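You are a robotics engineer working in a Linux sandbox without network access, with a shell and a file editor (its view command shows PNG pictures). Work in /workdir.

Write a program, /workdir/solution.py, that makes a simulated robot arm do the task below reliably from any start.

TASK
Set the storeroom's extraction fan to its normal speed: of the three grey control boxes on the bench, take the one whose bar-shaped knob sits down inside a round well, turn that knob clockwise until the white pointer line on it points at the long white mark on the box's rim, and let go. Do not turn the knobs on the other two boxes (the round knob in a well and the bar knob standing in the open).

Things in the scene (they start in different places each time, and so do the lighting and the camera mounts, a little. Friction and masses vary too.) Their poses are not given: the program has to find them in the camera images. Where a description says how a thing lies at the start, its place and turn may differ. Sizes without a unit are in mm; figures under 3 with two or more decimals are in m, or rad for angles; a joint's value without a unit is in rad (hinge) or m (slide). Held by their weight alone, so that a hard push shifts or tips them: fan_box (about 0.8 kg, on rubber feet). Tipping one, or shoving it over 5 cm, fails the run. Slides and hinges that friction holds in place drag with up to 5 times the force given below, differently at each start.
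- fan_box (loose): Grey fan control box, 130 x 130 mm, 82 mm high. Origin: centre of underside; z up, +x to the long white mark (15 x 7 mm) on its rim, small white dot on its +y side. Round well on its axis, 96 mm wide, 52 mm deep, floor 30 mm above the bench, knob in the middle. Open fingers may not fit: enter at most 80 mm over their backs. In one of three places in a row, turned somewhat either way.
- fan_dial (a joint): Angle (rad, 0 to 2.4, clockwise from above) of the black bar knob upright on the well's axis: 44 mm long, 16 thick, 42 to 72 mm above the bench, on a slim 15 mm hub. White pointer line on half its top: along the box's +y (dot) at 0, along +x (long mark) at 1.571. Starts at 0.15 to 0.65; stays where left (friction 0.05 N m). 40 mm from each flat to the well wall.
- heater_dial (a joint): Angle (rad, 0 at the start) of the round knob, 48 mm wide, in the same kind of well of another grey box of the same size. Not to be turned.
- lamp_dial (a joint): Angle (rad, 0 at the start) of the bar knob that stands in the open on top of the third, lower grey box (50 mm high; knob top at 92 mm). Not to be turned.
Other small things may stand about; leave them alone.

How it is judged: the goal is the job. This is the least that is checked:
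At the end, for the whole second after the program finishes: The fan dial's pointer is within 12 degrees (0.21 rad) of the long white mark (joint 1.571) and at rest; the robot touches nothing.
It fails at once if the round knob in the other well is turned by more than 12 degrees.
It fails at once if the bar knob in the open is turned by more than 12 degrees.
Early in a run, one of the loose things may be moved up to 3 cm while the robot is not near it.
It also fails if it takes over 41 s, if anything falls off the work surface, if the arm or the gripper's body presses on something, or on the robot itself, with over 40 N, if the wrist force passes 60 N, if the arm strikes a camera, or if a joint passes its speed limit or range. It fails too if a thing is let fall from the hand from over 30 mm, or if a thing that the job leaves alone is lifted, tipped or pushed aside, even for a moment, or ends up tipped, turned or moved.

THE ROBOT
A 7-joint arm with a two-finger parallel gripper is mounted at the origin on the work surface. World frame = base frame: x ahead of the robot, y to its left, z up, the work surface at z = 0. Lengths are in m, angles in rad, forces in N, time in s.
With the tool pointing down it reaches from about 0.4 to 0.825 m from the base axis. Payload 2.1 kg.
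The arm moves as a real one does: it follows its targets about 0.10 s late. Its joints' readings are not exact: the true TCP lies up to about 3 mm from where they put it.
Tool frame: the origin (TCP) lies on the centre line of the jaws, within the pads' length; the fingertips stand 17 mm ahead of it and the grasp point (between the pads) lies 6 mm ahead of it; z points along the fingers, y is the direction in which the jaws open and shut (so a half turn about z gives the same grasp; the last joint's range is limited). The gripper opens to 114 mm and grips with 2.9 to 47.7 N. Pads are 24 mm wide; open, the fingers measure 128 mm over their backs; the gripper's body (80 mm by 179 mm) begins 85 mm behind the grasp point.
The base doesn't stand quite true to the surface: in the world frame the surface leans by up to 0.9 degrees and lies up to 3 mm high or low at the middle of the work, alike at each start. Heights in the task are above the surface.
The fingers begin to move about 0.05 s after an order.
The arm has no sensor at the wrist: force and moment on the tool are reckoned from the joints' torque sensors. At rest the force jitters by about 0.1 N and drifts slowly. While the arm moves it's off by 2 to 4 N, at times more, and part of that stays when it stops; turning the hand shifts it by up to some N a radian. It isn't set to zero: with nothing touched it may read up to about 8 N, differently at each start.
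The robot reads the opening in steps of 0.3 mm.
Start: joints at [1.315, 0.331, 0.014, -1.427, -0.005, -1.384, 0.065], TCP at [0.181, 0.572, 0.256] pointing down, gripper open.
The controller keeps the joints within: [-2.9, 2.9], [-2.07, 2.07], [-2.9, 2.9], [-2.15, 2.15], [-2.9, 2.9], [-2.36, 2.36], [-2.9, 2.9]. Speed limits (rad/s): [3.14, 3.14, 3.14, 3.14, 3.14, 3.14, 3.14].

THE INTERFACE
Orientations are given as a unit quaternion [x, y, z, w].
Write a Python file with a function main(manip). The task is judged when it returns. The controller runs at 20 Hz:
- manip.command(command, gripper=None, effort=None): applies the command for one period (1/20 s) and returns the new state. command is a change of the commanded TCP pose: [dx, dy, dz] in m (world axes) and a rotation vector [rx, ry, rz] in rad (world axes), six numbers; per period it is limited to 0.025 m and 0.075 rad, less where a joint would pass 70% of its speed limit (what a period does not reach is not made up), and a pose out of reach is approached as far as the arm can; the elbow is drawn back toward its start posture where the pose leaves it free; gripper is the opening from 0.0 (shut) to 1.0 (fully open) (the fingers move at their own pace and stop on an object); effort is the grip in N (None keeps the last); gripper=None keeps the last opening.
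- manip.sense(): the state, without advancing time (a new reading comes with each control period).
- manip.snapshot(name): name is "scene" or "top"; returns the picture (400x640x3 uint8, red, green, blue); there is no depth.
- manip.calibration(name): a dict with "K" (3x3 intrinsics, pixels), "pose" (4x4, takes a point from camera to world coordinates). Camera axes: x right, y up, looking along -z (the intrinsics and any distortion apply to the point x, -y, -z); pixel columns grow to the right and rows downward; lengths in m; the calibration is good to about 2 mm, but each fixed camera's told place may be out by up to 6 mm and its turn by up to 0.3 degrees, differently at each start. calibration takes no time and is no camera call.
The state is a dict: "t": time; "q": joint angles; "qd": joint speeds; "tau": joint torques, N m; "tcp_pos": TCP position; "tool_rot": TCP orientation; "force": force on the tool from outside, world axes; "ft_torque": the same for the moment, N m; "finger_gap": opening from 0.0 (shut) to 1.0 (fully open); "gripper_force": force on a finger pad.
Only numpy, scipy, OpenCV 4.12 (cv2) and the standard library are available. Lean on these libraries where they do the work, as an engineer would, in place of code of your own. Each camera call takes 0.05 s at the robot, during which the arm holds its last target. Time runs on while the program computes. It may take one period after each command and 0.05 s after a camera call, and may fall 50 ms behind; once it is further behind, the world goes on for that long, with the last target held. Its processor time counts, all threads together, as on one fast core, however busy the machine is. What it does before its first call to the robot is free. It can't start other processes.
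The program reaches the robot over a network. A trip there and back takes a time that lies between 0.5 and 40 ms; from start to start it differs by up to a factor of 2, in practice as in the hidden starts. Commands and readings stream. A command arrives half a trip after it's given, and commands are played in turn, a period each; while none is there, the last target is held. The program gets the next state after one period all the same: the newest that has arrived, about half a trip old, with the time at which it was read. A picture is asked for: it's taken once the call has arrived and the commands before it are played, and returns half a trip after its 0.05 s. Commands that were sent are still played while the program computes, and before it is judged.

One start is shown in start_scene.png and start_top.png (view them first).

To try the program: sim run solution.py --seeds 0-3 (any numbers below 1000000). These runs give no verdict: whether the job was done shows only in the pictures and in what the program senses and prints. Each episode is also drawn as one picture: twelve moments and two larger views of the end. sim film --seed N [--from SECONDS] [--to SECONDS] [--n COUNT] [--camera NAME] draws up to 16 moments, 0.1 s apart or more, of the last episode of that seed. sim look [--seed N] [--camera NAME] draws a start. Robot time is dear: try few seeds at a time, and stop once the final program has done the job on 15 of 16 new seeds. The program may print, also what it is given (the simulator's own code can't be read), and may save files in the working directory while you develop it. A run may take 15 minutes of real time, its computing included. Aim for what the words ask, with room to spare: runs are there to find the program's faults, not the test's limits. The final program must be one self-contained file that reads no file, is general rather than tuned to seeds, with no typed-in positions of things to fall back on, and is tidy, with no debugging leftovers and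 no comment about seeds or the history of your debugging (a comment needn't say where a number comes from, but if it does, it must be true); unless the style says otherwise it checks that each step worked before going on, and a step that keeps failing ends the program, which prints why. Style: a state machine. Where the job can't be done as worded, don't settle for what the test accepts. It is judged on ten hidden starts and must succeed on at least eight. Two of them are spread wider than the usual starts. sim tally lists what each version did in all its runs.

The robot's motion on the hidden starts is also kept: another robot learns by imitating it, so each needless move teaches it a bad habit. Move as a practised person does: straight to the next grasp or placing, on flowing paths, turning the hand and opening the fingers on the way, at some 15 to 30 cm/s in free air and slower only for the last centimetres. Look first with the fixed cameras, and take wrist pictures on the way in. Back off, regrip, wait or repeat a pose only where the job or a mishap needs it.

View /workdir/start_scene.png

View /workdir/start_top.png

```bash
cd /workdir; ls -la; sim --help; sim run --help; sim look --help; python3 -c "import cv2,scipy,numpy;print(cv2.__version__,scipy.__version__,numpy.__version__)"; nproc
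```

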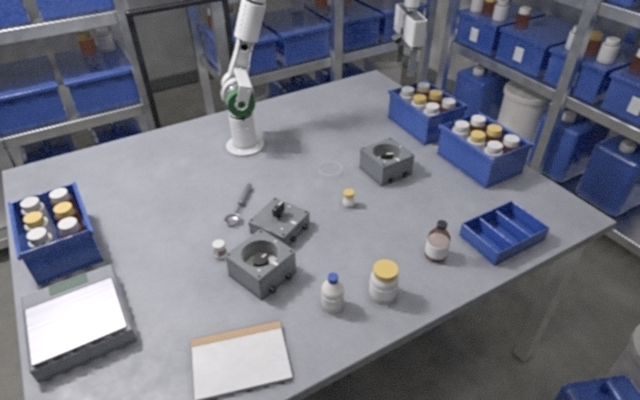

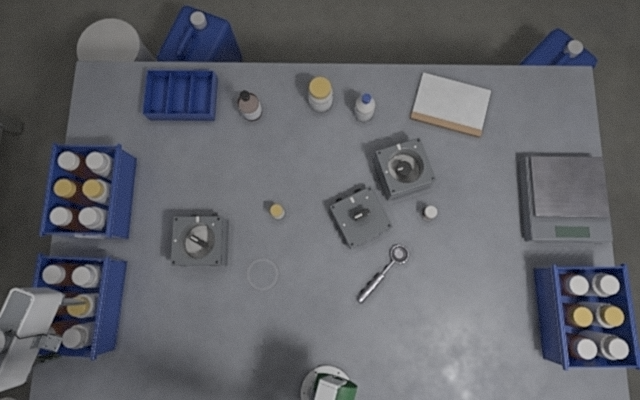

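```text
total 720
drwxr-xr-x  3 agent agent   4096 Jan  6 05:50 .
drwxr-xr-x 23 root  root    4096 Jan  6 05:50 ..
drwxr-xr-x  2 agent agent   4096 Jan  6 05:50 pics
-rw-r--r--  1 agent agent 361660 Jan  1  1970 start_scene.png
-rw-r--r--  1 agent agent 357017 Jan  1  1970 start_top.png
usage: sim [-h] {run,look,film,tally} ...

positional arguments:
  {run,look,film,tally}

options:
  -h, --help            show this help message and exit
usage: sim run [-h] [--seeds SEEDS] [--film] program

positional arguments:
  program

options:
  -h, --help     show this help message and exit
  --seeds SEEDS
  --film
usage: sim look [-h] [--seed SEED] [--camera CAMERA]

options:
  -h, --help       show this help message and exit
  --seed SEED
  --camera CAMERA
4.12.0 1.16.1 2.3.5
4
```

```bash
cd /workdir; mkdir -p data; cat > grab.py <<'E'
import numpy as np, pickle, time, os
def main(m):
    s=m.sense()
    d={'s':s}
    for n in('top','scene'):
        d[n]=m.snapshot(n); d[n+'_cal']=m.calibration(n)
    d['top2']=m.snapshot('top')
    print(s); print(d['top_cal']); print(d['scene_cal'])
    pickle.dump(d,open('data/g_%d.pkl'%len(os.listdir('data')),'wb'))
E
sim run grab.py --seeds 0-1; ls data pics; sim look --seed 2; sim look --seed 3 --camera top; ls pics; sim tally
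```

```text
seed 0: ran (1.52 s)
  peaks (forces smoothed over 0.04 s; joint_speed as a share of its limit): {'wrist_N': 0.01, 'joint_speed': 0.0}
  printed:
    {'t': 0.0, 'q': array([ 1.3155055 ,  0.33060396,  0.01729703, -1.43150238, -0.00451859,
           -1.3803346 ,  0.06629717]), 'qd': array([-9.83155223e-04, -6.87061139e-04, -8.11028370e-04, -1.97046809e-04,
            5.20895146e-04,  2.28429602e-03,  5.71169879e-05]), 'tau': array([  1.05822571, -25.63762504,  -0.05479566,  10.49649207,
            -0.10447849,  -0.63478697,  -0.05476589]), 'tcp_pos': array([0.17911322, 0.57219201, 0.25352267]), 'tool_rot': array([ 8.06129536e-01,  5.91738679e-01, -6.85207144e-04, -1.93483730e-04]), 'force': array([ 1.99649772,  1.73396218, -2.77021502]), 'ft_torque': array([ 0.22096356, -0.45405916, -0.1255817 ]), 'gripper_force': 0.0, 'finger_gap': 1.0000176149374669}
    {'K': array([[417.88966667,   0.        , 321.35528959],
           [  0.        , 417.88966667, 198.23171167],
           [  0.        ,   0.        ,   1.        ]]), 'pose': array([[-0.00729014,  0.98023996, -0.1976777 ,  0.27394457],
           [-0.99994569, -0.00567379,  0.00874183,  0.00662388],
           [ 0.00744751,  0.19773069,  0.98022809,  1.17937156],
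           [ 0.        ,  0.        ,  0.        ,  1.        ]])}
    {'K': array([[475.14488053,   0.        , 317.18697751],
           [  0.        , 475.14488053, 202.50025238],
           [  0.        ,   0.        ,   1.        ]]), 'pose': array([[ 4.75499144e-01, -5.72765166e-01,  6.67712984e-01,
             1.43546962e+00],
           [ 8.79715879e-01,  3.10219793e-01, -3.60365998e-01,
            -4.98456259e-01],
           [-7.32693257e-04,  7.58751438e-01,  6.51379858e-01,
             9.81992837e-01],
           [ 0.00000000e+00,  0.00000000e+00,  0.00000000e+00,
             1.00000000e+00]])}
seed 1: ran (1.56 s)
  peaks (forces smoothed over 0.04 s; joint_speed as a share of its limit): {'wrist_N': 0.01, 'joint_speed': 0.0}
  printed:
    {'t': 0.0, 'q': array([ 1.31550689,  0.33060523,  0.0172951 , -1.43150375, -0.00451819,
           -1.38033094,  0.06629443]), 'qd': array([-0.000827  , -0.00029049,  0.00122627,  0.00072674,  0.00065494,
            0.00147375,  0.00036305]), 'tau': array([  0.61869305, -23.66414392,  -0.1080505 ,  11.33923197,
            -0.56406384,   0.59830456,  -0.05955808]), 'tcp_pos': array([0.17911345, 0.5721925 , 0.25352135]), 'tool_rot': array([ 8.06128878e-01,  5.91739575e-01, -6.84752105e-04, -1.93724010e-04]), 'force': array([-0.32287525, -3.15266547, -0.75479889]), 'ft_torque': array([-0.13113662,  0.03846346, -0.12513598]), 'gripper_force': 0.0, 'finger_gap': 1.0000176149374669}
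    {'K': array([[417.88966667,   0.        , 321.35528959],
           [  0.        , 417.88966667, 198.23171167],
           [  0.        ,   0.        ,   1.        ]]), 'pose': array([[-0.04158597,  0.9779452 , -0.20467974,  0.25552534],
           [-0.9991319 , -0.04120845,  0.00610839,  0.017003  ],
           [-0.00246087,  0.20475608,  0.97880994,  1.20100301],
           [ 0.        ,  0.        ,  0.        ,  1.        ]])}
    {'K': array([[475.14488053,   0.        , 317.18697751],
           [  0.        , 475.14488053, 202.50025238],
           [  0.        ,   0.        ,   1.        ]]), 'pose': array([[ 0.49214063, -0.55223228,  0.67293172,  1.43871276],
           [ 0.87051362,  0.31050657, -0.38182681, -0.52233886],
           [ 0.00190737,  0.77370872,  0.63353862,  0.94531786],
           [ 0.        ,  0.        ,  0.        ,  1.        ]])}
2 run
data:
g_0.pkl
g_1.pkl

pics:
picture: /workdir/pics/look_1.png
picture: /workdir/pics/look_2.png
look_1.png
look_2.png
version 1, grab.py: 2 runs, on seeds 0-1; peak wrist force 0 N, highest fall 0 mm, largest shift of a thing to be left alone 0 mm
The program as it stands hasn't run.
```

View /workdir/pics/look_1.png

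View /workdir/pics/look_2.png

```bash
cd /workdir; python3 -c "
import pickle,cv2,numpy as np
r=[]
for i in (0,1):
    d=pickle.load(open(f'data/g_{i}.pkl','rb'))
    r.append(np.hstack([d['top'],d['scene']]))
    print(np.std(d['top'].astype(float)-d['top2'])/1.414)
cv2.imwrite('a.png',np.vstack(r)[:,:,::-1])
a=cv2.imread('start_top.png')[120:290,150:450];b=cv2.imread('start_scene.png')[130:300,170:470]
cv2.imwrite('b.png',cv2.resize(np.vstack([a,b]),None,fx=4,fy=4,interpolation=cv2.INTER_CUBIC))
"
```

View /workdir/a.png

View /workdir/b.png

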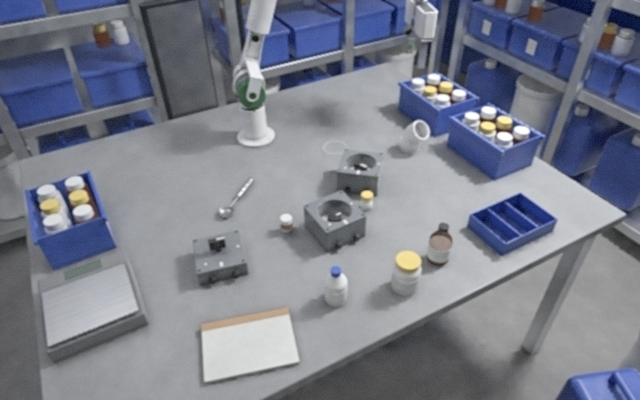

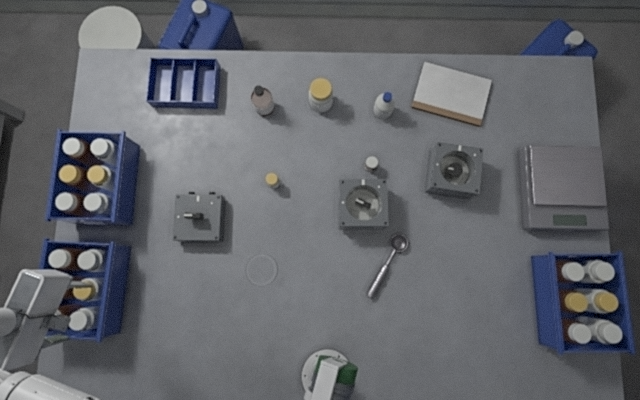

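```text
2.4137464009041043
2.4412207589892163
```

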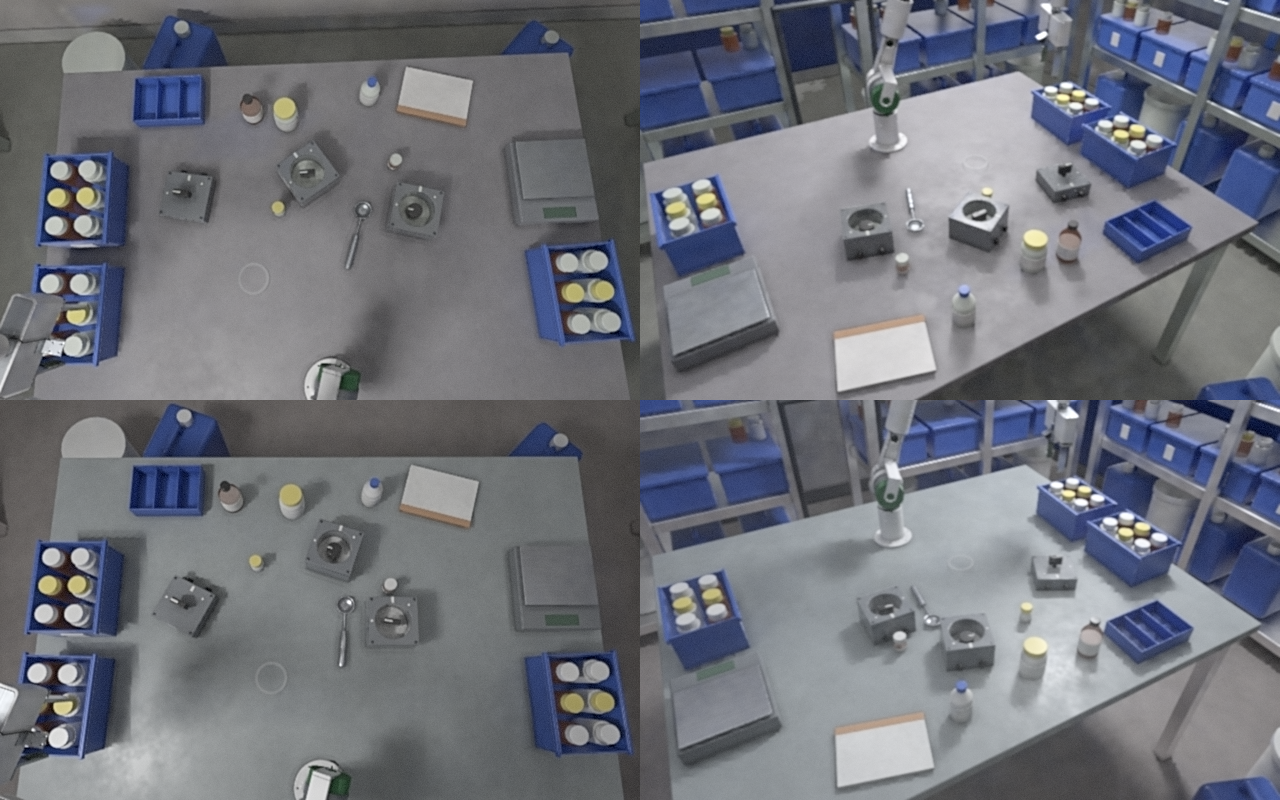

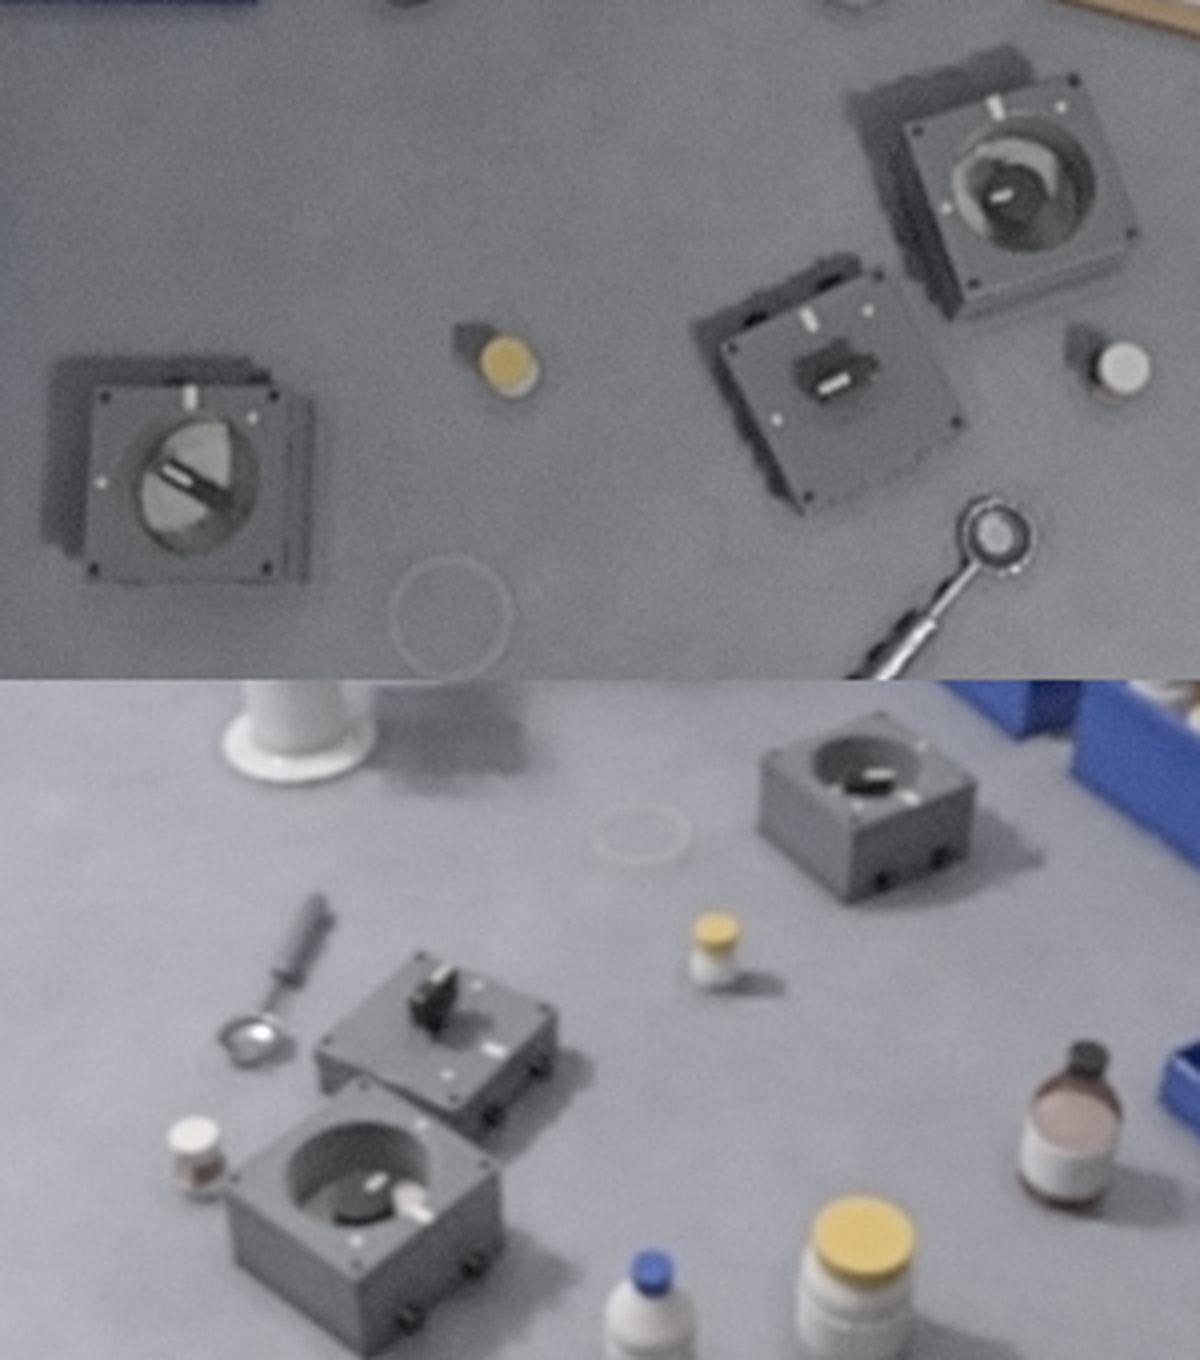

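```bash
cd /workdir; rm data/*; cat > grab.py <<'E'
import numpy as np, pickle, os
def main(m):
    d={'s':m.sense()}
    for n in('top','scene'):
        d[n]=[m.snapshot(n) for _ in range(2)]; d[n+'_cal']=m.calibration(n)
    k=int(abs(d['top_cal']['pose'][0,3])*1e6)
    pickle.dump(d,open('data/g_%d.pkl'%k,'wb')); print(k,m.sense()['t'],list(d['top_cal']))
E
sim run grab.py --seeds 0-15 | grep -v -e peaks -e printed
```

```text
seed 0: ran (1.61 s)
    273944 0.3 ['K', 'pose']
seed 1: ran (1.65 s)
    255525 0.3333 ['K', 'pose']
seed 2: ran (1.61 s)
    266784 0.3 ['K', 'pose']
seed 3: ran (1.61 s)
    280867 0.3 ['K', 'pose']
seed 4: ran (1.62 s)
    258072 0.3083 ['K', 'pose']
seed 5: ran (1.6 s)
    267306 0.2917 ['K', 'pose']
seed 6: ran (1.62 s)
    294178 0.3083 ['K', 'pose']
seed 7: ran (1.64 s)
    254639 0.325 ['K', 'pose']
seed 8: ran (1.66 s)
    286845 0.3417 ['K', 'pose']
seed 9: ran (1.62 s)
    266775 0.3083 ['K', 'pose']
seed 10: ran (1.66 s)
    293283 0.3417 ['K', 'pose']
seed 11: ran (1.62 s)
    263364 0.3083 ['K', 'pose']
seed 12: ran (1.66 s)
    274903 0.3417 ['K', 'pose']
seed 13: ran (1.66 s)
    291464 0.3417 ['K', 'pose']
seed 14: ran (1.62 s)
    287572 0.3083 ['K', 'pose']
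seed 15: ran (1.61 s)
    263827 0.3 ['K', 'pose']
16 run
```

```bash
cd /workdir; i=0; for k in 273944 255525 266784 280867 258072 267306 294178 254639 286845 266775 293283 263364 274903 291464 287572 263827; do mv data/g_$k.pkl data/s$i.pkl; i=$((i+1)); done
cat > proto.py <<'E'
import numpy as np,cv2,pickle
from scipy import ndimage
def proj(cal,P):
    T=cal['pose'];K=cal['K'];c=(P-T[:3,3])@T[:3,:3]
    return np.stack([K[0,0]*c[...,0]/-c[...,2]+K[0,2],K[1,1]*-c[...,1]/-c[...,2]+K[1,2]],-1)
def rect(img,cal,z,x0,x1,y0,y1,r):
    X,Y=np.meshgrid(np.arange(x1,x0,-r),np.arange(y1,y0,-r),indexing='ij')
    uv=proj(cal,np.stack([X,Y,0*X+z],-1)).astype('f4')
    return cv2.remap(img,uv[...,0],uv[...,1],cv2.INTER_CUBIC)
if __name__=='__main__':
    o=[]
    for i in range(16):
        d=pickle.load(open(f'data/s{i}.pkl','rb'))
        o.append(rect(d['top'][0],d['top_cal'],.082,.3,.85,-.55,.55,.0025))
    cv2.imwrite('a.png',np.vstack([np.hstack(o[i:i+4]) for i in range(0,16,4)])[:,:,::-1])
E
python3 proto.py
```

View /workdir/a.png

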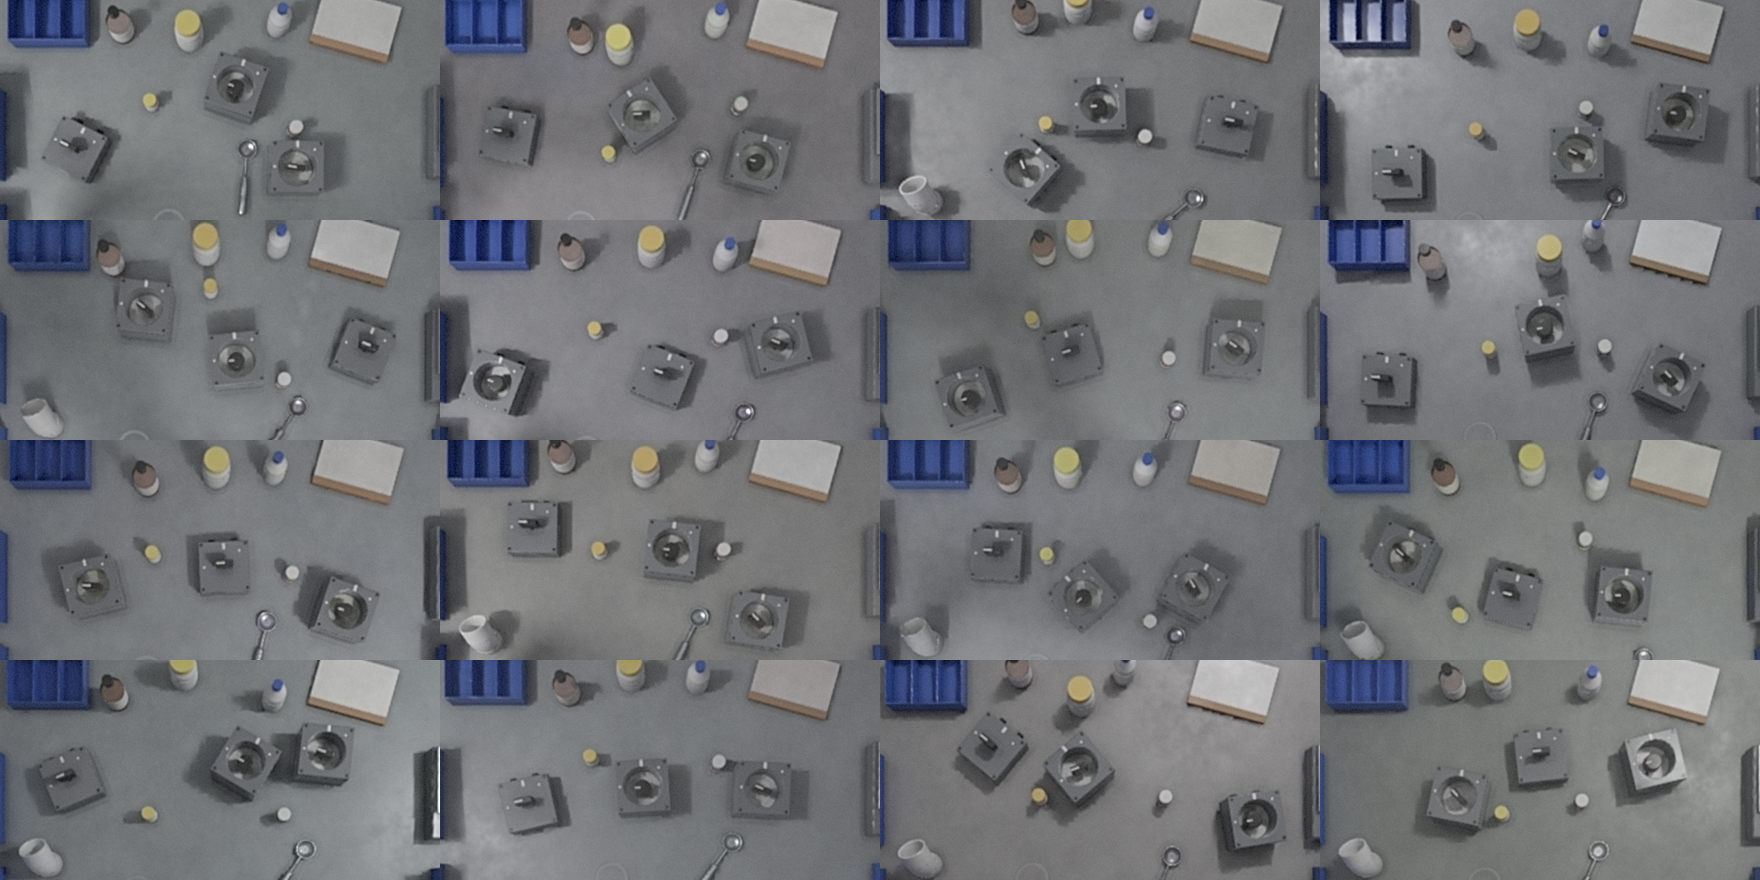

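```bash
cd /workdir; cat > proto2.py <<'E'
from proto import *
import time
a=np.pi/2-2.4
F=np.array([[.056,.056],[.056,-.056],[-.056,.056],[-.056,-.056],[.0565,0],[0,.056],[.056*np.cos(a),.056*np.sin(a)]])
S=np.array([-1,-1,-1,-1,1,1,1.])
def R(t): return np.array([[np.cos(t),-np.sin(t)],[np.sin(t),np.cos(t)]])
def blob(img):
    g=np.log(img.astype('f4').mean(2)+10)
    return cv2.GaussianBlur(g,(0,0),.7)-cv2.medianBlur(g,5)
def detect(img,cal):
    r=.002
    B=rect(blob(img),cal,.082,.2,.95,-.65,.65,r)
    B=np.clip(B,-.1,.1);hi=cv2.dilate(B,np.ones((2,2)));lo=cv2.dilate(-B,np.ones((2,2)))
    p=42;H,W=B.shape;best=np.full((H-2*p,W-2*p),-9.);arg=best*0
    for t in np.radians(np.arange(-180,180,2)):
        s=0
        for f,sg in zip(np.rint(-F@R(t).T/r).astype(int),S):
            s=s+(hi if sg>0 else lo)[p+f[0]:H-p+f[0],p+f[1]:W-p+f[1]]
        m=s>best;best[m]=s[m];arg[m]=t
    out=[]
    for k in range(4):
        i,j=np.unravel_index(best.argmax(),best.shape)
        out.append((.95-(i+p)*r,.65-(j+p)*r,arg[i,j],best[i,j]))
        cv2.circle(best,(int(j),int(i)),55,-9,-1)
    return out
def crop(img,cal,b,z,r=.001,h=.075):
    g=np.arange(h,-h,-r);P=np.stack(np.meshgrid(g,g,indexing='ij'),-1)@R(b[2]).T+b[:2]
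    uv=proj(cal,np.dstack([P,0*P[...,0]+z])).astype('f4')
    return cv2.remap(img,uv[...,0],uv[...,1],cv2.INTER_CUBIC)
if __name__=='__main__':
    rows=[];D=[]
    for i in range(16):
        d=pickle.load(open(f'data/s{i}.pkl','rb'))
        o=detect(d['top'][0],d['top_cal']);print(i,np.round(o,3).tolist());D.append(o)
        rows.append(np.hstack([crop(d[c][0],d[c+'_cal'],b,.082) for c in('top','scene') for b in o[:3]]))
    pickle.dump(D,open('det.pkl','wb'))
    cv2.imwrite('a.png',np.hstack([np.vstack(rows[:8]),np.vstack(rows[8:])])[:,:,::-1])
E
python3 proto2.py
```

View /workdir/a.png

```text
0 [[0.644, -0.038, -0.349, 0.7], [0.48, 0.366, -0.454, 0.7], [0.436, -0.192, -0.035, 0.7], [0.812, 0.452, -3.142, 0.551]]
1 [[0.572, 0.048, 0.559, 0.7], [0.514, 0.382, -0.209, 0.7], [0.454, -0.25, -0.244, 0.7], [0.804, 0.408, -3.142, 0.517]]
2 [[0.594, 0.004, 0.0, 0.7], [0.542, -0.324, -0.209, 0.7], [0.434, 0.19, -0.733, 0.7], [0.822, 0.464, 0.07, 0.649]]
3 [[0.576, -0.352, -0.14, 0.7], [0.47, -0.09, 0.035, 0.7], [0.418, 0.358, 0.035, 0.7], [0.804, 0.462, 1.571, 0.681]]
4 [[0.64, 0.192, -0.105, 0.7], [0.53, -0.364, -0.384, 0.7], [0.508, -0.04, 0.105, 0.7], [0.838, 0.456, -2.862, 0.508]]
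5 [[0.55, -0.302, 0.244, 0.7], [0.462, -0.006, -0.384, 0.7], [0.448, 0.42, -0.384, 0.7], [0.794, 0.456, 0.14, 0.55]]
6 [[0.54, -0.344, -0.07, 0.7], [0.518, 0.07, 0.244, 0.7], [0.412, 0.336, 0.314, 0.7], [0.806, 0.402, -3.142, 0.48]]
7 [[0.59, -0.012, 0.209, 0.7], [0.46, -0.33, -0.454, 0.7], [0.452, 0.384, -0.035, 0.7], [0.804, 0.46, 0.14, 0.613]]
8 [[0.538, -0.012, 0.07, 0.7], [0.492, 0.328, 0.244, 0.7], [0.428, -0.318, -0.349, 0.7], [0.796, 0.424, 2.967, 0.495]]
9 [[0.634, 0.32, 0.0, 0.7], [0.586, -0.03, -0.105, 0.7], [0.406, -0.248, -0.175, 0.7], [0.814, 0.448, 1.606, 0.552]]
10 [[0.566, 0.26, -0.07, 0.7], [0.486, -0.238, -0.489, 0.7], [0.464, 0.046, 0.733, 0.7], [0.814, 0.404, 1.606, 0.482]]
11 [[0.57, 0.346, -0.419, 0.7], [0.468, -0.208, -0.105, 0.7], [0.458, 0.068, -0.244, 0.7], [0.788, 0.408, -0.14, 0.549]]
12 [[0.626, -0.264, -0.105, 0.7], [0.602, -0.064, -0.559, 0.7], [0.556, 0.376, 0.454, 0.7], [0.8, 0.41, 1.676, 0.534]]
13 [[0.538, 0.044, 0.035, 0.7], [0.532, -0.26, -0.07, 0.7], [0.496, 0.33, 0.244, 0.584], [0.822, 0.47, 0.07, 0.522]]
14 [[0.638, 0.272, -0.698, 0.7], [0.586, 0.054, 0.663, 0.7], [0.456, -0.394, 0.175, 0.7], [0.806, 0.416, -0.175, 0.609]]
15 [[0.514, 0.208, -0.209, 0.7], [0.614, -0.004, 0.105, 0.681], [0.644, -0.28, -2.513, 0.48], [0.8, 0.412, 1.466, 0.478]]
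```

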